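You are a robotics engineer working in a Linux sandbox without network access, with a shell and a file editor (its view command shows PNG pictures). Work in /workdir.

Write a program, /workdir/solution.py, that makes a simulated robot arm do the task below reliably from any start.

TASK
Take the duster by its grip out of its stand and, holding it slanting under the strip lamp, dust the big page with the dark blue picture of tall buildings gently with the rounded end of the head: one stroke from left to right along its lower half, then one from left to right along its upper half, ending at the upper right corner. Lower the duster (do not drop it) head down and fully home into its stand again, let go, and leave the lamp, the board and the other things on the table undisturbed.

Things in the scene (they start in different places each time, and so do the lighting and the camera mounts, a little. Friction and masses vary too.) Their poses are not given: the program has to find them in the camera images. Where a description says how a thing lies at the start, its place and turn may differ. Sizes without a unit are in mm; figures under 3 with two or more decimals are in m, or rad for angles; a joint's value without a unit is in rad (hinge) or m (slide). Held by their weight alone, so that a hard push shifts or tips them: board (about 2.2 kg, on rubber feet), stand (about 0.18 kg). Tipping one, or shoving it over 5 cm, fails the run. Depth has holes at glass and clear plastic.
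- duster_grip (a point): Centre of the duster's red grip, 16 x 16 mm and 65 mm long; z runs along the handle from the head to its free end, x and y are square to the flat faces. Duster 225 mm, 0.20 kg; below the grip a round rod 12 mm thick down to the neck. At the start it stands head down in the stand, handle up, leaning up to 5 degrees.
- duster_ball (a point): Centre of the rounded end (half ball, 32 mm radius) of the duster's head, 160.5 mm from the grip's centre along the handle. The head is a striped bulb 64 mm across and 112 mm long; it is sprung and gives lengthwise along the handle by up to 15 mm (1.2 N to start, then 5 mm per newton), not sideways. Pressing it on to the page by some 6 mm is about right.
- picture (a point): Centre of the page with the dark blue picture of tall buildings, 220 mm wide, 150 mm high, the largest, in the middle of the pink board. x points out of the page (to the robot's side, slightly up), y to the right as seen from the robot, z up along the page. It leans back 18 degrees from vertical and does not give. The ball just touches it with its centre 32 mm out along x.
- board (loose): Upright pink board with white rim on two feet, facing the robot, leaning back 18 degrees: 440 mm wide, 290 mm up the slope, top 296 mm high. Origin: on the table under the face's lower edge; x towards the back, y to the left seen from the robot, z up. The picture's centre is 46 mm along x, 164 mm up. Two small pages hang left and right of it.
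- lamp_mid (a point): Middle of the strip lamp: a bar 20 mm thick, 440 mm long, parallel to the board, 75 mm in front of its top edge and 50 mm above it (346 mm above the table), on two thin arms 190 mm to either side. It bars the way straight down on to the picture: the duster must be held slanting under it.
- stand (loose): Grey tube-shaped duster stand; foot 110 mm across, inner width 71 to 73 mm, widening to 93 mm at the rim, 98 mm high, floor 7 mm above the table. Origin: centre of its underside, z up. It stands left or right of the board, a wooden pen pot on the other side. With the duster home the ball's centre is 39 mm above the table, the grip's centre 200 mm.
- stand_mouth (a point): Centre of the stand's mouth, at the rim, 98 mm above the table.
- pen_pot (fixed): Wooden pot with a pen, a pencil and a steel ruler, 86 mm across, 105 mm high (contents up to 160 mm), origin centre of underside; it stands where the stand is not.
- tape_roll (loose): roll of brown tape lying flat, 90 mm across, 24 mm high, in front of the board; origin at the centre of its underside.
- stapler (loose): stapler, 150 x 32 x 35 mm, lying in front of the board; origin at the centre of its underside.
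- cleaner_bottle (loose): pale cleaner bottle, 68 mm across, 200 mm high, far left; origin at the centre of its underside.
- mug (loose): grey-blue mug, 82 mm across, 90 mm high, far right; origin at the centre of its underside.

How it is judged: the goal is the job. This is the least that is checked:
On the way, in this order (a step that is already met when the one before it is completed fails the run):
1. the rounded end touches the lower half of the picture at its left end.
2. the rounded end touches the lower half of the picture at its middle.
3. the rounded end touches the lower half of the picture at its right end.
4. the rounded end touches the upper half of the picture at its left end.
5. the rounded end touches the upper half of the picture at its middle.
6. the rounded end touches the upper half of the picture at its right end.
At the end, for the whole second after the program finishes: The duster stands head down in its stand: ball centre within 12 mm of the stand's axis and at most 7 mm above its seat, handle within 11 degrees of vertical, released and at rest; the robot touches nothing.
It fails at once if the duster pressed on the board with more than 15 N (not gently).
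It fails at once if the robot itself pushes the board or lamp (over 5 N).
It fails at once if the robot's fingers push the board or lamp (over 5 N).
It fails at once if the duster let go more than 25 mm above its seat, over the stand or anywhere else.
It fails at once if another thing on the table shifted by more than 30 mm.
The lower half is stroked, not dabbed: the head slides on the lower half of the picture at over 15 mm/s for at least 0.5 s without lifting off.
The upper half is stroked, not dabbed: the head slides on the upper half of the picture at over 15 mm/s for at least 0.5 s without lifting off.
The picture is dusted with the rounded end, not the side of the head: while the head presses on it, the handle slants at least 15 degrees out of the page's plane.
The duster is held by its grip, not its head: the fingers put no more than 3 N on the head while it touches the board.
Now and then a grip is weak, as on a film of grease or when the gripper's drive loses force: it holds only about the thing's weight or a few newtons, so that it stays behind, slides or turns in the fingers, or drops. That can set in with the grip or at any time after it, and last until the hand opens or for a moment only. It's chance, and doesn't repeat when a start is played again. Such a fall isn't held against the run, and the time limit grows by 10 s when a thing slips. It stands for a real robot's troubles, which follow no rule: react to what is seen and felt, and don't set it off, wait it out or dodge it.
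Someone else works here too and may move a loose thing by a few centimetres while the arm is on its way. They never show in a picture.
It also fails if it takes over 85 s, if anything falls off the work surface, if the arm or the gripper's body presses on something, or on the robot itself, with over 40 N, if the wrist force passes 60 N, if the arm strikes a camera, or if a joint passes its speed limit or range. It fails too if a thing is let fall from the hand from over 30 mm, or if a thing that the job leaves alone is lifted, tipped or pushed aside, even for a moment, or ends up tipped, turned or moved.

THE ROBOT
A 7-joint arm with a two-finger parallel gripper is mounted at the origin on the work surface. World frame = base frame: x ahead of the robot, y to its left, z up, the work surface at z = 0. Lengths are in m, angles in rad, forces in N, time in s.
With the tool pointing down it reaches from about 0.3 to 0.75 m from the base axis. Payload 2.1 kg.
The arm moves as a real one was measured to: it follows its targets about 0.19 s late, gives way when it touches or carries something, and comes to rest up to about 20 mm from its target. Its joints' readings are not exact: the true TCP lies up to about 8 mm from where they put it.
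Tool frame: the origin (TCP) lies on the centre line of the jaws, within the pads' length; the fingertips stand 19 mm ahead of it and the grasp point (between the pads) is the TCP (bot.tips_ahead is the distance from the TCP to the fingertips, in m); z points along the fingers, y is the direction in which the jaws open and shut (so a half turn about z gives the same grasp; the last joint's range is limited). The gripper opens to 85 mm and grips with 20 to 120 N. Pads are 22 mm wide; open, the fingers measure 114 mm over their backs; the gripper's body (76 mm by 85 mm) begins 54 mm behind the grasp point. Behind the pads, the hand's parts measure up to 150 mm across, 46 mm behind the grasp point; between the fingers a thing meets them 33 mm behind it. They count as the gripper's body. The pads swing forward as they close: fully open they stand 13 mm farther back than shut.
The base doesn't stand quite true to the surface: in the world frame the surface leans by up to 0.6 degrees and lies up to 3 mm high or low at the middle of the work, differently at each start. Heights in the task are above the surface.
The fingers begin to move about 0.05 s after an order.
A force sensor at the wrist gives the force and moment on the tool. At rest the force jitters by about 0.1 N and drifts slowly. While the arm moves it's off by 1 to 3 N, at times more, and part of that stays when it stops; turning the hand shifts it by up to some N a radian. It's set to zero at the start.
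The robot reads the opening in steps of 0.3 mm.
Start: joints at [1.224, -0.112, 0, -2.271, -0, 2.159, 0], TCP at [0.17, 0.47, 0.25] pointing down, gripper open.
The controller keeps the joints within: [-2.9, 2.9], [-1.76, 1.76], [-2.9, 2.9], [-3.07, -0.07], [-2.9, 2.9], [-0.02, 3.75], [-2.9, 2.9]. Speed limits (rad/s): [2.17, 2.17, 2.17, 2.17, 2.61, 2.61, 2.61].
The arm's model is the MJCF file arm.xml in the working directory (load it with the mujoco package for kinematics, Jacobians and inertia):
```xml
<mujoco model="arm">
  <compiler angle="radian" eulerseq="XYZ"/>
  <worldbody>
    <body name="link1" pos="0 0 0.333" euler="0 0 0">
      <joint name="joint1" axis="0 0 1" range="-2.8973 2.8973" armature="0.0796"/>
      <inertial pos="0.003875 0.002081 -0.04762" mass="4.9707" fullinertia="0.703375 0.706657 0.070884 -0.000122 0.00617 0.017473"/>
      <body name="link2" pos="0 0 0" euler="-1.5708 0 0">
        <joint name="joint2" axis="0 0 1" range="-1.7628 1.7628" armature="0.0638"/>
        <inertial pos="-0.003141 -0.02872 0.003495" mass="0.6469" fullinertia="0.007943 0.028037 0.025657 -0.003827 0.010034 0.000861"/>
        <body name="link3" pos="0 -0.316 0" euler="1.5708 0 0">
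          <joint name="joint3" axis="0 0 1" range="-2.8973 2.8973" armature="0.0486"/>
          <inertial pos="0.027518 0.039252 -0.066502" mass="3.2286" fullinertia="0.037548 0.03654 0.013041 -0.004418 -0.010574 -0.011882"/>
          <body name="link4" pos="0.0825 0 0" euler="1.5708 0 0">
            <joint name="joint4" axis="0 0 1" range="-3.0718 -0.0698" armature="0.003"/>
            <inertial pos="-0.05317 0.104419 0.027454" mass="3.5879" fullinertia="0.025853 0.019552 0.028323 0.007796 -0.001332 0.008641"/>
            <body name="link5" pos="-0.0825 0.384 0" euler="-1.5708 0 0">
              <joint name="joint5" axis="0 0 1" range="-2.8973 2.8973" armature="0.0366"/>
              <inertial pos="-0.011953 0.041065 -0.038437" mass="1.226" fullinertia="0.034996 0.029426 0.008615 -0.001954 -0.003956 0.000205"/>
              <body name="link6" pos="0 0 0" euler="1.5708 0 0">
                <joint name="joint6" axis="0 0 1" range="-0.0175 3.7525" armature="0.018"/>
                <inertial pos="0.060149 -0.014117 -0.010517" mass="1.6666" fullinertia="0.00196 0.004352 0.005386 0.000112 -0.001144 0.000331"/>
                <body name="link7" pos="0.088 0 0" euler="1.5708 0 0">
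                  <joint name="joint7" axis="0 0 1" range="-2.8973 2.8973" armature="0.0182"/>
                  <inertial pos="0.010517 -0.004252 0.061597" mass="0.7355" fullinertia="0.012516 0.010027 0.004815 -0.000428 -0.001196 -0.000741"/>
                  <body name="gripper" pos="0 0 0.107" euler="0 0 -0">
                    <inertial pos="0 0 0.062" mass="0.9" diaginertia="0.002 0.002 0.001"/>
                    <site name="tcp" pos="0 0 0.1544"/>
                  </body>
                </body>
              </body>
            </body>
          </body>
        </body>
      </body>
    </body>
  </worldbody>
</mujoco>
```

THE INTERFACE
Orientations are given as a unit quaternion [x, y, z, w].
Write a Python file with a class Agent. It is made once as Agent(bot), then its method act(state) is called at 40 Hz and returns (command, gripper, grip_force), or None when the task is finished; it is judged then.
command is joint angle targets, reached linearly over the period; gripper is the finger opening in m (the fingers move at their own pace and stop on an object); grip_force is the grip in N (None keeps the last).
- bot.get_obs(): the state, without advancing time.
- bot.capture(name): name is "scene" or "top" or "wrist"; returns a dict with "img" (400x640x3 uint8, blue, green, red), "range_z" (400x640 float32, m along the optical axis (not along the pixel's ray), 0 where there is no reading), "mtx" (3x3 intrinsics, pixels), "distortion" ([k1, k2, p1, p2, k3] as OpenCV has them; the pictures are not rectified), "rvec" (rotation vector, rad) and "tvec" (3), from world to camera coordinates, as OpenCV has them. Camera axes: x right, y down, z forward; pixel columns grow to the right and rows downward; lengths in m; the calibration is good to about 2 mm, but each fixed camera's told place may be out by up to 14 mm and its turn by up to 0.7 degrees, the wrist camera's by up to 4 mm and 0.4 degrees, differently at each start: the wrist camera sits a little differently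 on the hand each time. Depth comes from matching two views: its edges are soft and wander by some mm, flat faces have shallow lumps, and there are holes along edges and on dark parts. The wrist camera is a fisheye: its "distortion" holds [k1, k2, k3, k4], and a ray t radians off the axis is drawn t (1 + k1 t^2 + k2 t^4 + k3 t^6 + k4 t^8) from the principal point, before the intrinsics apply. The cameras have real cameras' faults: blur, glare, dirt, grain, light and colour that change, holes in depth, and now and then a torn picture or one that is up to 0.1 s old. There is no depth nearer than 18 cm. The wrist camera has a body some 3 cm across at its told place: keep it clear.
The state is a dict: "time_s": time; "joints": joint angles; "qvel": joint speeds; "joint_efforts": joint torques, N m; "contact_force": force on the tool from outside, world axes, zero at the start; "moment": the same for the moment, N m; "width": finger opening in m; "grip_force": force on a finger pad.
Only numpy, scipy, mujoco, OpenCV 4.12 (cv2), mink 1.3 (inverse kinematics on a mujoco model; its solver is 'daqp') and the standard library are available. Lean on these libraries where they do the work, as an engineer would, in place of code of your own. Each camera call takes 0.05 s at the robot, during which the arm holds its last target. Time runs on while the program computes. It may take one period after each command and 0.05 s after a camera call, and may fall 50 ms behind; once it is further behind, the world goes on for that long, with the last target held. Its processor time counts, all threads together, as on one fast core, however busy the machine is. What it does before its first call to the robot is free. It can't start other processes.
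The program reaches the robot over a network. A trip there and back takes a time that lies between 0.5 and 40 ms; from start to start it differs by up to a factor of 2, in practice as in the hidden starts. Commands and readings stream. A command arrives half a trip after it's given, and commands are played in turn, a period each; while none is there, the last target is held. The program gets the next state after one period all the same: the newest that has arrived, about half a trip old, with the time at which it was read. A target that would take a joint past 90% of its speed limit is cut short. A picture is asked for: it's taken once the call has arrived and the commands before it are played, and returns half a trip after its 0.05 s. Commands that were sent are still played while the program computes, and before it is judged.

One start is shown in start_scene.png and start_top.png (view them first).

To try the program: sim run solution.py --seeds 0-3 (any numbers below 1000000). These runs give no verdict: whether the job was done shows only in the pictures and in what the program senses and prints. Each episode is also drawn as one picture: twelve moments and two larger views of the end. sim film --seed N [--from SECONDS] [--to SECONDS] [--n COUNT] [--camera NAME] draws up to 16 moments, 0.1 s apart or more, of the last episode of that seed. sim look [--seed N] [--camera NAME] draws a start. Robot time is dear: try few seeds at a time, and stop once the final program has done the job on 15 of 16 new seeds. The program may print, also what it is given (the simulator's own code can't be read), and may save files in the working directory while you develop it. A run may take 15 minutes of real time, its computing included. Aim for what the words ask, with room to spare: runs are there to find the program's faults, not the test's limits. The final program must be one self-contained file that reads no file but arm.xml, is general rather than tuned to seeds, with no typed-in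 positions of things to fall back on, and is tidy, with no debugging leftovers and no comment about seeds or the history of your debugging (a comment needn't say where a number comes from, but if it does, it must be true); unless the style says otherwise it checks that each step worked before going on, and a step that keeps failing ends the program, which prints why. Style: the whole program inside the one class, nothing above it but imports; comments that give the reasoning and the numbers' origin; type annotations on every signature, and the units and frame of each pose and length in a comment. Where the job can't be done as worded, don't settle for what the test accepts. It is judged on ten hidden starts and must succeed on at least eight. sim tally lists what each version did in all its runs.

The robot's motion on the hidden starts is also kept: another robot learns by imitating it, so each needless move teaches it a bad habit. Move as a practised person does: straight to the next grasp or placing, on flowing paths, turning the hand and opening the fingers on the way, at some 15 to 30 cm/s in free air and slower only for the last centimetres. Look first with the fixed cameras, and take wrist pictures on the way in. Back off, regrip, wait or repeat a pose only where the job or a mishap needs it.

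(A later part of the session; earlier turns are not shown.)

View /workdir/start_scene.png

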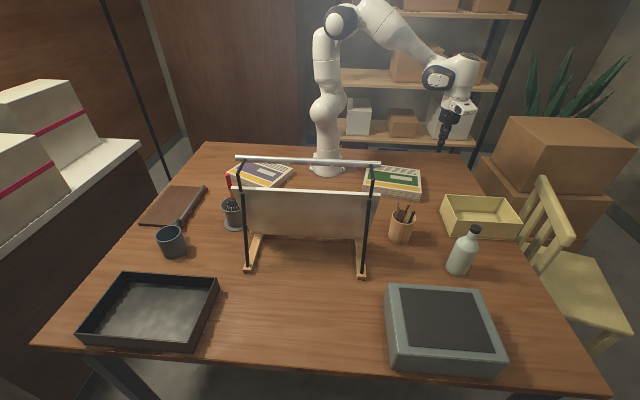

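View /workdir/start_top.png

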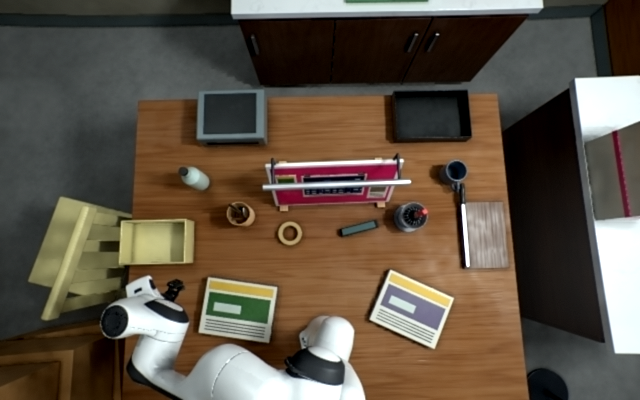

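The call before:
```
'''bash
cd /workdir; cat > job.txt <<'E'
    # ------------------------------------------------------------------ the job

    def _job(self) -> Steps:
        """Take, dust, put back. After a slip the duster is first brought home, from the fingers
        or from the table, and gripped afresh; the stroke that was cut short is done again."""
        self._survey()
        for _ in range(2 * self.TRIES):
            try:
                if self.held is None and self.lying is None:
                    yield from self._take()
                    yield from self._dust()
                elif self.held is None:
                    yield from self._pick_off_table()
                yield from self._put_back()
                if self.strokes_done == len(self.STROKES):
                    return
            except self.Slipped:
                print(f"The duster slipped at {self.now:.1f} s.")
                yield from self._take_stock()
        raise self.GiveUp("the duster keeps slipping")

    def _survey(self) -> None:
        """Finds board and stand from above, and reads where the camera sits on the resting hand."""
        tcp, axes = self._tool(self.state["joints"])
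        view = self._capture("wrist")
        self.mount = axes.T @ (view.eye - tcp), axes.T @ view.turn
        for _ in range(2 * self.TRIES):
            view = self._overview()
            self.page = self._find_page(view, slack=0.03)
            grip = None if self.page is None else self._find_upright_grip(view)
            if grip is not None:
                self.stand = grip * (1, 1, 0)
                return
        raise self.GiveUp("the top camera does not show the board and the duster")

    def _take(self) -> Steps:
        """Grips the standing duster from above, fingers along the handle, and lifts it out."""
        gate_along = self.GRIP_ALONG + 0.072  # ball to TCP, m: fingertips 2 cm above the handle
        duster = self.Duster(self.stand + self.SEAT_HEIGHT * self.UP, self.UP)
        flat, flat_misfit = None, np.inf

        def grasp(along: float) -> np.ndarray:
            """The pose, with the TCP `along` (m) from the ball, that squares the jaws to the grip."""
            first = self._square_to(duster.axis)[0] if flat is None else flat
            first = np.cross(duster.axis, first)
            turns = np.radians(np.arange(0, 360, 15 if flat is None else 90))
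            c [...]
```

```text
seed 4: ran (23.63 s)
  peaks (forces smoothed over 0.04 s; joint_speed as a share of its limit): {'wrist_N': 5.91, 'joint_speed': 0.48}
  printed:
    Stopped: the head does not stay on the picture
    data/run_216906239.pkl t=22.3 strokes 0
seed 4 drawn, picture: /workdir/pics/film_10_4.png
1 run
0.17 _find_page [ 0.5885 -0.0336  0.1612] [-0.9437  0.1053  0.3134]
0.17 == _take
0.17 _move [ 0.4433 -0.2953  0.3515  0.      0.      0.064 ] room 0.046
0.17 _move [ 0.4433 -0.2953  0.2715  0.      0.      0.064 ] room 0.032
3.41 _find_stand [ 0.4585 -0.3061  0.0082]
3.41 _find_standing Duster(ball=array([ 0.4575, -0.3088,  0.0455]), axis=array([0.0008, 0.0125, 0.9999]))
3.41 _find_page [ 0.5952 -0.0403  0.1709] [-0.9498  0.0789  0.3029]
3.41 _find_flat (array([-0.9691,  0.2467, -0.0023]), np.float64(0.899655546911422))
3.41 _look_again 0.01904022546912286
3.67 _find_stand [ 0.4571 -0.3077  0.005 ]
3.67 _find_standing Duster(ball=array([ 0.4565, -0.3088,  0.0449]), axis=array([0.0029, 0.0129, 0.9999]))
3.67 _find_flat (array([-0.9117,  0.4109, -0.0027]), np.float64(0.6668286388877868))
3.67 _look_again 0.0008447210283215983
3.67 _move [ 0.457  -0.3066  0.2144 -0.0123 -0.0048  0.1675] room 0.045
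3.67 == _close
5.15 _move [ 0.4565 -0.3088  0.1759 -0.0123 -0.0048  0.1713] room 0.040
5.64 _check_held 0.0 [-0.0022  0.0006  0.1664] [ 0.0113 -0.0058 -0.9999]
5.64 == _stroke
5.64 _move [ 0.55    0.0581  0.1738  0.     -0.4363  0.    ] room 0.023
6.47 _check_held 0.0 [-0.0022  0.      0.1664] [ 0.0098 -0.0002 -1.    ]
6.47 _find_page None None
6.47 _look_again None
6.89 _check_held 0.0 [-0.0023  0.0002  0.1662] [ 0.0111 -0.0033 -0.9999]
6.89 _find_page None None
6.89 _look_again None
7.18 _check_held 0.0 [-0.0024  0.0001  0.1665] [ 0.0114 -0.0007 -0.9999]
7.18 _find_page [ 0.6048 -0.0367  0.1762] [-0.9517  0.0801  0.2965]
7.18 _look_again 0.010613159481946561
7.45 _check_held 0.0 [-0.0023  0.0003  0.1663] [ 0.0113 -0.0034 -0.9999]
7.45 _find_page [ 0.6069 -0.0343  0.1778] [-0.9527  0.0798  0.2933]
7.45 _look_again 0.003699800341617208
7.45 _move [ 0.5788  0.0649  0.1413  0.     -0.4363  0.    ] room -0.004
7.45 _move [ 0.5641 -0.1286  0.1458  0.     -0.4363  0.    ] room -0.004
7.45 _move [ 0.5474 -0.1246  0.1836  0.     -0.4363  0.    ] room 0.023
8.82 _check_held -0.0001 [-0.0031 -0.0001  0.1663] [ 0.0145 -0.0002 -0.9999]
9.59 _check_held 0.0042 [-0.0041 -0.0003  0.1663] [ 0.0235  0.003  -0.9997]
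10.34 _check_held 0.0064 [-0.0047  0.      0.1663] [ 0.0284 -0.0011 -0.9996]
10.59 == _stroke
10.59 _move [ 0.5644  0.0631  0.1803  0.     -0.4363  0.    ] room 0.022
11.08 _check_held 0.0 [-0.0023  0.0002  0.1664] [ 0.0101 -0.0025 -0.9999]
11.08 _find_page [ 0.6018 -0.0364  0.1712] [-0.9509  0.0816  0.2985]
11.08 _look_again 0.009835703053554586
11.35 _check_held 0.0 [-0.0024 -0.0001  0.1663] [ 0.0127  0.0005 -0.9999]
11.35 _find_page [ 0.6046 -0.0359  0.1749] [-0.9518  0.0808  0.296 ]
11.35 _look_again 0.0033308822329121417
11.35 _move [ 0.5765  0.0629  0.1383  0.     -0.4363  0.    ] room -0.004
11.35 _move [ 0.5616 -0.1306  0.1431  0.     -0.4363  0.    ] room -0.004
11.35 _move [ 0.545  -0.1267  0.181   0.     -0.4363  0.    ] room 0.023
12.72 _check_held 0.0001 [-0.0031  0.0001  0.1663] [ 0.016  -0.0033 -0.9999]
13.49 _check_held 0.0035 [-0.0037 -0.0001  0.1663] [ 0.019   0.0008 -0.9998]
14.24 _check_held 0.0054 [-0.0041  0.      0.1663] [ 0.0218 -0.0004 -0.9998]
14.49 == _stroke
14.49 _move [ 0.5614  0.0613  0.177   0.     -0.4363  0.    ] room 0.023
14.98 _check_held 0.0 [-0.0024 -0.0002  0.1663] [ 0.0101  0.0013 -0.9999]
14.98 _find_page [ 0.6014 -0.0362  0.1706] [-0.951   0.0812  0.2985]
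14.98 _look_again 0.005850578532297791
15.25 _check_held 0.0 [-0.0026  0.0001  0.1664] [ 0.0135 -0.0022 -0.9999]
15.25 _find_page [ 0.6046 -0.0361  0.1752] [-0.9517  0.081   0.2962]
15.25 _look_again 0.004290373176719942
15.25 _move [ 0.5767  0.0628  0.1386  0.     -0.4363  0.    ] room -0.004
15.25 _move [ 0.5619 -0.1307  0.1438  0.     -0.4363  0.    ] room -0.004
15.25 _move [ 0.5453 -0.1267  0.1817  0.     -0.4363  0.    ] room 0.023
16.62 _check_held 0.0001 [-0.0029 -0.0002  0.1664] [ 0.0139  0.0004 -0.9999]
17.39 _check_held 0.0035 [-0.0038 -0.0002  0.1664] [ 0.0203 -0.0002 -0.9998]
18.14 _check_held 0.0057 [-0.0043 -0.      0.1664] [ 0.0255  0.0008 -0.9997]
18.39 == _stroke
18.39 _move [ 0.5616  0.061   0.1773  0.     -0.4363  0.    ] room 0.023
18.88 _check_held 0.0 [-0.0024  0.0003  0.1662] [ 0.0113 -0.0028 -0.9999]
18.88 _find_page [ 0.6016 -0.0363  0.1707] [-0.9509  0.0811  0.2988]
18.88 _look_again 0.006125466375378454
19.15 _check_held 0.0 [-0.0023  0.0002  0.1662] [ 0.011  -0.002  -0.9999]
19.15 _find_page [ 0.6045 -0.0362  0.1751] [-0.9519  0.0811  0.2954]
19.15 _look_again 0.0036686414403890154
19.15 _move [ 0.5764  0.0628  0.1383  0.     -0.4363  0.    ] room -0.004
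19.15 _move [ 0.5616 -0.1307  0.1435  0.     -0.4363  0.    ] room -0.004
19.15 _move [ 0.545  -0.1267  0.1813  0.     -0.4363  0.    ] room 0.023
20.52 _check_held 0.0 [-0.0031  0.0001  0.1662] [ 0.016  -0.0023 -0.9999]
21.29 _check_held 0.0033 [-0.0038 -0.0002  0.1662] [ 0.0205 -0.0004 -0.9998]
22.04 _check_held 0.0055 [-0.0042 -0.0001  0.1662] [ 0.0238  0.0007 -0.9997]
0.00 [0.17  0.47  0.248] [0. 0. 0.] F [0. 0. 0.] M [ 0.01 -0.01  0.01] w 0.0855 g 0 q4 -2.27 v 0.00
0.32 [0.17  0.47  0.248] [-0.1  0.2 -0.1] F [0.1 0.1 0.5] M [ 0.03 -0.01 -0.  ] w 0.0787 g 0 q4 -2.27 v 0.01
0.47 [0.171 0.465 0.245] [-3.   6.2 -3.9] F [-0.9  3.2 -0.2] M [0.24 0.12 0.01] w 0.0588 g 0 q4 -2.28 v 0.24
0.62 [0.182 0.436 0.246] [-3.2 10.9 -8.1] F [-0.9  0.7  0.1] M [0.2  0.08 0.  ] w 0.0578 g 0 q4 -2.35 v 0.66
0.77 [0.202 0.39  0.253] [ 1.9  4.3 -6.2] F [-0.4  1.3  0.6] M [-0.02 -0.07  0.01] w 0.0578 g 0 q4 -2.45 v 0.79
0.92 [0.215 0.346 0.26 ] [ 1.1 -1.  -3.9] F [ 1.5  0.8 -0.8] M [-0.06 -0.03  0.01] w 0.0578 g 0 q4 -2.53 v 0.71
1.07 [0.224 0.307 0.266] [-3.3 -0.4 -3.7] F [0.4 1.1 1.8] M [-0.01  0.04  0.  ] w 0.0578 g 0 q4 -2.60 v 0.59
1.22 [0.237 0.27  0.271] [-4.6  1.8 -3.8] F [-0.1 -0.2 -0. ] M [0.04 0.05 0.01] w 0.0578 g 0 q4 -2.64 v 0.57
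1.37 [0.253 0.231 0.277] [-2.8  1.6 -3.2] F [ 1.6  0.7 -1.6] M [0.01 0.01 0.  ] w 0.0578 g 0 q4 -2.68 v 0.66
1.52 [0.268 0.19  0.284] [-1.6  0.3 -2. ] F [ 0.3 -0.6 -1.5] M [-0.02  0.01  0.01] w 0.0578 g 0 q4 -2.70 v 0.72
1.67 [0.282 0.151 0.29 ] [-2.3  0.1 -1.1] F [-1.   0.7  0.7] M [0.   0.03 0.  ] w 0.0578 g 0 q4 -2.71 v 0.73
1.82 [0.294 0.112 0.295] [-3.5  0.7 -0.9] F [ 0.9  1.3 -0.4] M [ 0.01  0.07 -0.01] w 0.0578 g 0 q4 -2.71 v 0.76
1.97 [0.308 0.073 0.301] [-4.   0.7 -0.8] F [0.5 0.6 0.4] M [ 0.01  0.08 -0.  ] w 0.0578 g 0 q4 -2.69 v 0.76
2.12 [0.323 0.033 0.307] [-3.2  0.3 -0.2] F [-1.2  0.5  1.7] M [ 0.02  0.07 -0.01] w 0.0578 g 0 q4 -2.66 v 0.74
2.27 [ 0.337 -0.006  0.312] [-2.6  0.  -0. ] F [ 0.   0.  -0.4] M [ 0.02  0.06 -0.01] w 0.0578 g 0 q4 -2.62 v 0.69
2.42 [ 0.351 -0.046  0.318] [-2.7 -0.2 -0.1] F [ 0.   0.2 -0.8] M [ 0.04  0.07 -0.01] w 0.0578 g 0 q4 -2.56 v 0.64
2.57 [ 0.366 -0.085  0.323] [-2.3 -0.9 -0. ] F [-0.5  0.6 -0.9] M [ 0.04  0.06 -0.01] w 0.0578 g 0 q4 -2.50 v 0.60
2.72 [ 0.38  -0.125  0.328] [-2.4 -0.8  0.1] F [-0.2  0.6 -0. ] M [ 0.05  0.07 -0.01] w 0.0578 g 0 q4 -2.43 v 0.57
2.87 [ 0.393 -0.164  0.334] [-2.7 -0.7  0.2] F [-0.3  0.2 -1. ] M [ 0.05  0.09 -0.01] w 0.0578 g 0 q4 -2.34 v 0.59
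3.02 [ 0.408 -0.204  0.339] [-2.  -1.2  0. ] F [-0.3  1.1 -1.1] M [ 0.04  0.09 -0.02] w 0.0578 g 0 q4 -2.25 v 0.65
3.17 [ 0.423 -0.243  0.344] [-1.4 -1.5 -0.7] F [ 1.2 -0.3  1.4] M [ 0.04  0.08 -0.01] w 0.0578 g 0 q4 -2.15 v 0.73
3.32 [ 0.436 -0.281  0.348] [-5.2  9.6  3. ] F [ 1.8 -1.2  1.6] M [-0.08  0.05 -0.02] w 0.0578 g 0 q4 -2.03 v 0.73
3.56 [ 0.446 -0.308  0.336] [  2.7 -12.8   4.9] F [ 0.7 -1.3  1.3] M [-0.15  0.1  -0.02] w 0.0578 g 0 q4 -1.97 v 0.15
3.80 [ 0.455 -0.302  0.309] [ 0.7  1.5 -0.1] F [ 0.2  0.7 -0.7] M [ 0.1   0.11 -0.03] w 0.0578 g 0 q4 -2.02 v 0.57
3.95 [ 0.46  -0.306  0.298] [3.  0.1 4.1] F [0.3 0.3 0.4] M [ 0.04  0.   -0.01] w 0.0578 g 0 q4 -2.02 v 0.26
4.10 [ 0.457 -0.311  0.281] [ 0.2 -5.   1.8] F [ 0.2 -0.3 -1.4] M [-0.01  0.13 -0.04] w 0.0578 g 0 q4 -2.05 v 0.87
4.25 [ 0.456 -0.311  0.265] [-1.3 -4.6 -1.4] F [-0.3 -0.3 -1.1] M [ 0.01  0.13 -0.01] w 0.0578 g 0 q4 -2.08 v 0.22
4.40 [ 0.458 -0.306  0.25 ] [ 0.9 -0.1 -0.9] F [0.1 0.3 0.1] M [0.07 0.08 0.  ] w 0.0578 g 0 q4 -2.10 v 0.27
4.55 [ 0.46  -0.304  0.234] [ 2.6  2.6 -0. ] F [ 0.4  1.5 -0.8] M [ 0.1   0.05 -0.  ] w 0.0578 g 0 q4 -2.12 v 0.27
4.70 [ 0.458 -0.305  0.219] [ 1.3  1.1 -0.9] F [ 0.7  0.3 -0.5] M [ 0.07  0.09 -0.01] w 0.0578 g 0 q4 -2.14 v 0.22
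4.85 [ 0.456 -0.308  0.211] [-0.6 -1.4 -3.6] F [ 0.3  0.4 -0.4] M [ 0.03  0.1  -0.01] w 0.0575 g 0 q4 -2.15 v 0.05
5.00 [ 0.457 -0.308  0.211] [-0.3 -1.3 -3.3] F [0.2 0.5 0. ] M [ 0.04  0.09 -0.  ] w 0.0361 g 0 q4 -2.15 v 0.04
5.15 [ 0.458 -0.308  0.042] [ 1.1  0.4 -3.3] F [-0.4  1.  -0.3] M [-0.16  0.28  0.03] w 0.0149 g 99 q4 -2.15 v 0.07
5.30 [ 0.458 -0.309  0.042] [ 1.3 -0.  -3.1] F [-0.   1.1 -1.5] M [ 0.25  0.18 -0.01] w 0.0146 g 97 q4 -2.15 v 0.02
5.45 [ 0.457 -0.309  0.047] [ 0.8 -0.7 -6.3] F [-0.4  0.3 -5. ] M [ 0.06  0.09 -0.01] w 0.0146 g 97 q4 -2.14 v 0.27
5.69 [ 0.457 -0.31   0.097] [ 0.4 -1.1 -0. ] F [ 0.9 -0.1 -1.4] M [0.1  0.12 0.  ] w 0.0146 g 97 q4 -2.08 v 0.66
5.84 [ 0.457 -0.31   0.132] [ 0.1 -1.1  5.2] F [-1.   0.4 -1.3] M [ 0.06  0.11 -0.01] w 0.0146 g 97 q4 -2.03 v 0.48
5.99 [ 0.455 -0.308  0.158] [-1.6 -0.5  1.7] F [ 0.1 -0.5 -1.6] M [ 0.03  0.1  -0.01] w 0.0146 g 97 q4 -1.98 v 0.44
6.14 [ 0.458 -0.299  0.176] [-2.9 -8.9  2.4] F [ 0.8 -3.1 -2. ] M [-0.53 -0.02 -0.03] w 0.0146 g 97 q4 -1.96 v 0.32
6.29 [ 0.469 -0.264  0.178] [ -1.6 -11.    2.5] F [-1.  -1.2 -1.2] M [-0.08  0.15 -0.02] w 0.0146 g 97 q4 -2.06 v 0.92
6.54 [ 0.489 -0.18   0.175] [1.2 4.4 0.1] F [ 2.5  3.6 -2.6] M [0.53 0.25 0.08] w 0.0146 g 97 q4 -2.27 v 0.69
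6.69 [ 0.494 -0.146  0.177] [-4.5 -2.2  2. ] F [-0.4 -0.1 -2.3] M [ 0.19  0.6  -0.  ] w 0.0146 g 97 q4 -2.35 v 0.48
6.94 [ 0.515 -0.082  0.176] [-0.3 -5.2  1.4] F [ 1.9  2.  -0.5] M [0.17 0.6  0.01] w 0.0146 g 97 q4 -2.46 v 0.54
7.09 [ 0.524 -0.039  0.173] [ -8.6 -28.7  -1. ] F [-0.1 -0.4 -3. ] M [ 0.05  0.87 -0.01] w 0.0146 g 97 q4 -2.52 v 0.50
7.33 [0.54  0.029 0.174] [-2.7 -0.5 -0.3] F [ 0.6  0.9 -1.8] M [-0.03  1.24 -0.01] w 0.0146 g 97 q4 -2.59 v 0.46
7.58 [0.558 0.069 0.178] [-0.5  8.9  0.4] F [-0.3  1.8 -1.6] M [0.11 1.12 0.13] w 0.0146 g 97 q4 -2.60 v 0.18
7.72 [0.564 0.064 0.18 ] [4.  3.  1.5] F [ 0.9  0.1 -1.7] M [-0.14  1.09 -0.03] w 0.0146 g 97 q4 -2.58 v 0.19
7.88 [0.565 0.058 0.18 ] [ 2.8 -4.6  1.9] F [ 1.  -0.2 -1.5] M [-0.2   1.02 -0.05] w 0.0146 g 97 q4 -2.57 v 0.11
8.03 [0.563 0.062 0.175] [-1.7 -1.9  2.9] F [-0.5  0.4 -1.1] M [-0.14  1.18 -0.01] w 0.0146 g 97 q4 -2.57 v 0.13
8.18 [0.566 0.067 0.163] [-3.9  2.8  1.9] F [-0.3 -0.2 -2.1] M [-0.06  1.17  0.04] w 0.0146 g 97 q4 -2.57 v 0.29
8.32 [0.573 0.067 0.15 ] [-1.7  2.8 -0. ] F [ 0.1  1.2 -2.3] M [-0.08  1.15  0.01] w 0.0146 g 97 q4 -2.58 v 0.29
8.47 [0.577 0.063 0.139] [-0.5  2.3 -3.5] F [-2.7  1.8 -1.3] M [0.26 1.94 0.22] w 0.0146 g 98 q4 -2.58 v 0.10
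8.62 [0.575 0.055 0.137] [-2.1  5.6 -5. ] F [-3.4  1.7 -1.8] M [0.52 2.29 0.35] w 0.0146 g 98 q4 -2.58 v 0.09
8.87 [0.574 0.03  0.142] [-2.   2.9 -0.6] F [-3.4  1.6 -0.9] M [0.45 2.27 0.28] w 0.0146 g 98 q4 -2.60 v 0.16
9.02 [0.573 0.016 0.143] [-2.2  1.9  0.4] F [-3.   1.5 -1.1] M [0.49 2.27 0.26] w 0.0146 g 98 q4 -2.60 v 0.11
9.17 [0.572 0.003 0.141] [-3.2  2.7  0.3] F [-3.9  1.7  0.3] M [0.55 2.28 0.27] w 0.0146 g 98 q4 -2.61 v 0.11
9.32 [ 0.571 -0.011  0.139] [-3.4  2.4 -0.7] F [-3.6  2.4 -0.9] M [0.66 2.52 0.29] w 0.0146 g 98 q4 -2.61 v 0.13
9.47 [ 0.57  -0.025  0.139] [-2.8  1.7 -1. ] F [-3.8  2.5 -0.6] M [0.73 2.62 0.31] w 0.0146 g 98 q4 -2.61 v 0.13
9.72 [ 0.569 -0.049  0.139] [-2.7  0.5 -1.6] F [-4.5  2.1  0.1] M [0.76 2.67 0.26] w 0.0146 g 98 q4 -2.61 v 0.10
9.87 [ 0.568 -0.061  0.139] [-3.   1.8 -1.5] F [-5.   1.7 -0.2] M [0.82 2.65 0.27] w 0.0146 g 98 q4 -2.61 v 0.14
10.02 [ 0.566 -0.075  0.139] [-3.9  1.5 -1.7] F [-4.7  1.6 -0.8] M [0.83 2.62 0.25] w 0.0146 g 98 q4 -2.61 v 0.16
10.17 [ 0.565 -0.089  0.139] [-3.9  0.6 -1.5] F [-4.8  2.1 -0.3] M [0.88 2.79 0.23] w 0.0146 g 98 q4 -2.60 v 0.15
10.42 [ 0.564 -0.113  0.14 ] [-2.8 -0.4 -1.3] F [-5.9  2.7 -1. ] M [0.95 2.94 0.19] w 0.0146 g 98 q4 -2.59 v 0.11
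10.57 [ 0.564 -0.125  0.141] [-1.8 -0.9 -2.9] F [-5.3  2.1 -1.3] M [0.99 2.98 0.17] w 0.0146 g 98 q4 -2.59 v 0.13
10.72 [ 0.561 -0.132  0.148] [ 0.4 -4.7 -5.8] F [-3.6  0.1 -3. ] M [0.63 2.68 0.02] w 0.0146 g 98 q4 -2.58 v 0.25
10.87 [ 0.562 -0.133  0.171] [ 8.4 -8.6  1.3] F [-0.2 -0.4 -1.8] M [ 0.18  1.1  -0.05] w 0.0146 g 98 q4 -2.57 v 0.30
11.11 [ 0.559 -0.096  0.19 ] [  6.  -13.8  10.4] F [-0.8 -3.4 -0.9] M [-0.32  1.2  -0.31] w 0.0146 g 98 q4 -2.56 v 0.43
11.26 [ 0.558 -0.044  0.184] [  2.3 -29.2   5.8] F [ 0.3  1.1 -2.5] M [0.16 1.2  0.03] w 0.0146 g 98 q4 -2.58 v 0.44
11.50 [0.556 0.022 0.175] [ 1.3 -3.2  0.6] F [ 1.4 -0.1 -4. ] M [-0.12  1.24 -0.05] w 0.0146 g 98 q4 -2.60 v 0.33
11.65 [0.558 0.054 0.175] [ 0.6 -0.6  0.1] F [ 0.4  2.2 -2.9] M [0.11 1.21 0.1 ] w 0.0146 g 98 q4 -2.59 v 0.28
11.80 [0.564 0.067 0.179] [3.7 5.8 4.1] F [ 0.7  1.7 -1.2] M [0.09 1.04 0.1 ] w 0.0146 g 98 q4 -2.57 v 0.07
11.95 [0.565 0.063 0.173] [1.3 1.2 5.3] F [-0.3 -0.1 -0.3] M [-0.13  1.14 -0.01] w 0.0146 g 98 q4 -2.57 v 0.16
12.10 [0.569 0.06  0.159] [ 0.2 -2.2  2.1] F [-0.  -0.5 -2. ] M [-0.17  1.16 -0.03] w 0.0146 g 98 q4 -2.58 v 0.30
12.25 [0.573 0.062 0.145] [ 0.2 -0.1 -1.1] F [ 0.4  1.4 -3. ] M [-0.11  1.17  0.01] w 0.0146 g 98 q4 -2.59 v 0.25
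12.40 [0.576 0.062 0.136] [-0.1  5.  -3.7] F [-1.9  1.2 -1.5] M [0.3  1.91 0.24] w 0.0146 g 98 q4 -2.59 v 0.06
12.55 [0.574 0.053 0.135] [-0.9  8.4 -3.7] F [-2.7  2.  -1.7] M [0.53 2.28 0.35] w 0.0146 g 98 q4 -2.60 v 0.11
12.79 [0.572 0.024 0.139] [-1.2  0.7  0.1] F [-2.3  0.9 -1. ] M [0.31 2.09 0.19] w 0.0146 g 98 q4 -2.61 v 0.17
12.94 [0.571 0.01  0.14 ] [-1.4  0.7  0.8] F [-3.7  0.9 -1.1] M [0.47 2.22 0.25] w 0.0146 g 98 q4 -2.62 v 0.11
13.09 [ 0.57  -0.     0.138] [-2.5  3.7  0.5] F [-3.2  2.3 -0.9] M [0.54 2.2  0.27] w 0.0146 g 98 q4 -2.62 v 0.12
13.24 [ 0.569 -0.014  0.137] [-2.5  3.7 -0.4] F [-4.1  2.8 -1.3] M [0.66 2.48 0.29] w 0.0146 g 98 q4 -2.62 v 0.15
13.39 [ 0.569 -0.029  0.137] [-1.4 10.8 -1. ] F [-4.7  3.  -0.9] M [0.7  2.54 0.28] w 0.0146 g 98 q4 -2.62 v 0.15
13.64 [ 0.567 -0.053  0.137] [-2.1  0.  -1.4] F [-4.8  2.8 -0.9] M [0.76 2.57 0.26] w 0.0146 g 98 q4 -2.62 v 0.11
13.79 [ 0.565 -0.065  0.137] [-2.6  1.6 -1.2] F [-4.5  1.4 -0.8] M [0.78 2.5  0.24] w 0.0146 g 98 q4 -2.62 v 0.15
13.94 [ 0.564 -0.079  0.136] [-3.7  1.4 -1.7] F [-4.4  1.9 -1.2] M [0.79 2.55 0.22] w 0.0146 g 98 q4 -2.62 v 0.17
14.09 [ 0.563 -0.093  0.136] [-3.4  0.6 -1.5] F [-3.6  3.3 -1.2] M [0.86 2.71 0.21] w 0.0146 g 98 q4 -2.61 v 0.15
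14.34 [ 0.562 -0.117  0.137] [-2.4 -0.5 -1.3] F [-6.   1.3 -1. ] M [0.88 2.86 0.16] w 0.0146 g 98 q4 -2.60 v 0.09
14.49 [ 0.561 -0.129  0.138] [-1.7 -1.5 -3.3] F [-4.8  0.9 -0.4] M [0.87 2.71 0.13] w 0.0146 g 98 q4 -2.60 v 0.12
14.64 [ 0.558 -0.135  0.148] [ 0.5 -5.3 -5.6] F [-1.3  0.2 -4.1] M [ 0.27  1.75 -0.07] w 0.0146 g 98 q4 -2.59 v 0.23
14.79 [ 0.56  -0.135  0.172] [ 9.  -9.3  3.4] F [ 0.3 -1.2 -1.7] M [ 0.17  1.07 -0.06] w 0.0146 g 98 q4 -2.57 v 0.33
15.03 [ 0.555 -0.089  0.185] [  3.8 -11.4   8.6] F [ 0.3 -0.6 -1.7] M [ 0.09  1.15 -0.05] w 0.0146 g 98 q4 -2.58 v 0.48
15.28 [ 0.554 -0.012  0.176] [-0.3 -1.9  1.1] F [ 0.4 -3.1 -1.4] M [-0.22  1.18 -0.16] w 0.0146 g 98 q4 -2.60 v 0.46
15.43 [0.554 0.027 0.174] [-0.5 -3.9  1.1] F [-0.5  0.3 -1.8] M [-0.09  1.26 -0.01] w 0.0146 g 98 q4 -2.61 v 0.37
15.57 [0.559 0.058 0.176] [0.5 1.1 1. ] F [-0.3  1.7 -2.3] M [0.12 1.16 0.11] w 0.0146 g 98 q4 -2.59 v 0.24
15.72 [0.564 0.067 0.178] [3.3 5.8 3.8] F [ 0.3  0.9 -0.9] M [0.05 1.06 0.09] w 0.0146 g 98 q4 -2.57 v 0.09
15.88 [0.566 0.062 0.17 ] [1.2 0.3 3.9] F [ 0.5 -0.4 -1.1] M [-0.16  1.13 -0.02] w 0.0146 g 98 q4 -2.57 v 0.21
16.02 [0.57  0.06  0.156] [ 0.3 -2.2  0.8] F [-0.6 -0.7 -3.1] M [-0.17  1.15 -0.03] w 0.0146 g 98 q4 -2.58 v 0.29
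16.18 [0.574 0.063 0.143] [ 0.4  0.8 -1.3] F [-0.5  0.7 -2.9] M [-0.07  1.17  0.02] w 0.0146 g 98 q4 -2.59 v 0.22
16.32 [0.575 0.061 0.136] [-0.5  5.8 -3.4] F [-2.4  1.8 -1.8] M [0.36 1.97 0.27] w 0.0146 g 98 q4 -2.59 v 0.07
16.48 [0.574 0.051 0.136] [-1.2  8.1 -3.3] F [-3.4  1.9 -1.1] M [0.41 2.07 0.28] w 0.0146 g 98 q4 -2.60 v 0.11
16.72 [0.572 0.021 0.14 ] [-1.4  0.1 -0.1] F [-2.4  0.3 -2.2] M [0.27 2.09 0.17] w 0.0146 g 98 q4 -2.61 v 0.15
16.87 [0.571 0.009 0.14 ] [-1.5  1.4  0.5] F [-3.   2.2 -0.9] M [0.5  2.2  0.26] w 0.0146 g 98 q4 -2.61 v 0.11
17.02 [ 0.57  -0.002  0.138] [-2.6  3.9  0.2] F [-2.2  1.9 -0.9] M [0.57 2.26 0.28] w 0.0146 g 98 q4 -2.62 v 0.13
17.17 [ 0.569 -0.016  0.137] [-2.3  3.5 -0.5] F [-4.2  2.5 -0.7] M [0.67 2.5  0.29] w 0.0146 g 98 q4 -2.62 v 0.15
17.42 [ 0.568 -0.042  0.137] [-2.   0.4 -1.2] F [-4.   1.9 -0.5] M [0.78 2.58 0.31] w 0.0146 g 98 q4 -2.62 v 0.15
17.57 [ 0.567 -0.055  0.137] [-2.1  0.4 -1.5] F [-4.4  2.8 -0.3] M [0.81 2.57 0.27] w 0.0146 g 98 q4 -2.62 v 0.13
17.72 [ 0.565 -0.068  0.137] [-2.8  1.7 -1.3] F [-3.3  2.7 -0.5] M [0.78 2.49 0.26] w 0.0146 g 98 q4 -2.62 v 0.15
17.87 [ 0.564 -0.082  0.137] [-3.6  1.2 -1.6] F [-4.2  2.1 -0.9] M [0.82 2.61 0.22] w 0.0146 g 98 q4 -2.62 v 0.17
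18.02 [ 0.563 -0.096  0.137] [-3.2  0.6 -1.2] F [-4.5  2.6 -0.6] M [0.88 2.76 0.21] w 0.0146 g 98 q4 -2.61 v 0.15
18.27 [ 0.563 -0.119  0.138] [-2.1 -0.5 -1.2] F [-5.3  1.9 -1.3] M [0.95 2.86 0.19] w 0.0146 g 98 q4 -2.60 v 0.08
18.42 [ 0.561 -0.13   0.14 ] [-1.4 -2.1 -3.8] F [-4.8  0.8 -1.3] M [0.84 2.68 0.12] w 0.0146 g 98 q4 -2.59 v 0.14
18.57 [ 0.558 -0.135  0.152] [ 2.1 -6.  -4.6] F [-1.1 -0.  -4. ] M [ 0.19  1.25 -0.06] w 0.0146 g 98 q4 -2.58 v 0.26
18.72 [ 0.56  -0.134  0.176] [  9.2 -10.5   5.2] F [ 0.3 -1.3 -1.4] M [ 0.09  1.07 -0.1 ] w 0.0146 g 98 q4 -2.57 v 0.33
18.96 [ 0.555 -0.08   0.185] [ 3.1 -9.1  7.5] F [-0.1  0.3 -1.2] M [0.3  1.14 0.07] w 0.0146 g 98 q4 -2.58 v 0.48
19.20 [ 0.554 -0.004  0.176] [-0.  -1.5  1.1] F [ 0.3 -0.4 -2.1] M [0.07 1.11 0.02] w 0.0146 g 98 q4 -2.60 v 0.47
19.35 [0.555 0.034 0.175] [-0.6 -3.7  1. ] F [-0.6  1.2 -1.3] M [-0.04  1.24  0.02] w 0.0146 g 98 q4 -2.60 v 0.38
19.50 [0.56  0.062 0.177] [1.2 2.8 1.4] F [-0.1  1.4 -2.1] M [0.12 1.15 0.12] w 0.0146 g 98 q4 -2.58 v 0.18
19.65 [0.564 0.066 0.177] [2.8 4.9 3.9] F [-0.   0.8 -1.5] M [-0.02  1.06  0.03] w 0.0146 g 98 q4 -2.57 v 0.08
19.80 [0.566 0.061 0.167] [ 0.9 -0.8  3.6] F [-0.8  0.3 -1.6] M [-0.16  1.15 -0.03] w 0.0146 g 98 q4 -2.58 v 0.25
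19.95 [0.57  0.06  0.153] [ 0.3 -2.   0.4] F [ 0.2 -0.2 -2.9] M [-0.15  1.17 -0.02] w 0.0146 g 98 q4 -2.59 v 0.28
20.10 [0.575 0.063 0.141] [ 0.6  1.8 -1.6] F [ 0.4  0.9 -2.6] M [-0.01  1.17  0.05] w 0.0146 g 98 q4 -2.59 v 0.20
20.25 [0.575 0.06  0.135] [-0.7  6.7 -3.6] F [-2.8  2.3 -0.6] M [0.45 2.06 0.32] w 0.0146 g 98 q4 -2.59 v 0.08
20.40 [0.574 0.048 0.136] [-1.1  7.4 -2.9] F [-1.5  1.5 -1.6] M [0.35 1.97 0.25] w 0.0146 g 98 q4 -2.60 v 0.12
20.64 [0.572 0.018 0.14 ] [-1.3 -0.3  0.1] F [-3.1  0.9 -0.7] M [0.29 2.05 0.18] w 0.0146 g 98 q4 -2.61 v 0.13
20.79 [0.571 0.007 0.139] [-1.6  1.9  0.6] F [-3.7  1.5 -0.5] M [0.49 2.17 0.25] w 0.0146 g 98 q4 -2.62 v 0.11
20.94 [ 0.57  -0.005  0.137] [-2.6  4.1 -0. ] F [-4.1  1.7 -1.8] M [0.58 2.28 0.28] w 0.0146 g 98 q4 -2.62 v 0.13
21.09 [ 0.569 -0.019  0.137] [-2.3  3.2 -0.7] F [-4.   2.1 -1. ] M [0.67 2.48 0.29] w 0.0146 g 98 q4 -2.62 v 0.15
21.34 [ 0.567 -0.045  0.137] [-2.1 -0.  -1.3] F [-4.4  2.4 -1.1] M [0.71 2.57 0.25] w 0.0146 g 98 q4 -2.62 v 0.14
21.49 [ 0.566 -0.057  0.137] [-2.3  0.7 -1.6] F [-5.1  3.2 -0.4] M [0.79 2.55 0.25] w 0.0146 g 98 q4 -2.62 v 0.14
21.64 [ 0.565 -0.07   0.137] [-3.1  1.8 -1.3] F [-4.   2.1 -0.9] M [0.77 2.46 0.23] w 0.0146 g 98 q4 -2.62 v 0.16
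21.79 [ 0.563 -0.084  0.136] [-3.7  1.1 -1.7] F [-4.6  2.1 -0.7] M [0.83 2.62 0.22] w 0.0146 g 98 q4 -2.62 v 0.16
21.94 [ 0.563 -0.098  0.137] [-2.4  9.5 -1.4] F [-5.4  2.4  0.2] M [0.89 2.78 0.22] w 0.0146 g 98 q4 -2.61 v 0.15
22.19 [ 0.562 -0.121  0.138] [-2.1 -0.4 -1.4] F [-4.4  3.3 -0.9] M [0.95 2.86 0.19] w 0.0146 g 98 q4 -2.60 v 0.10
```

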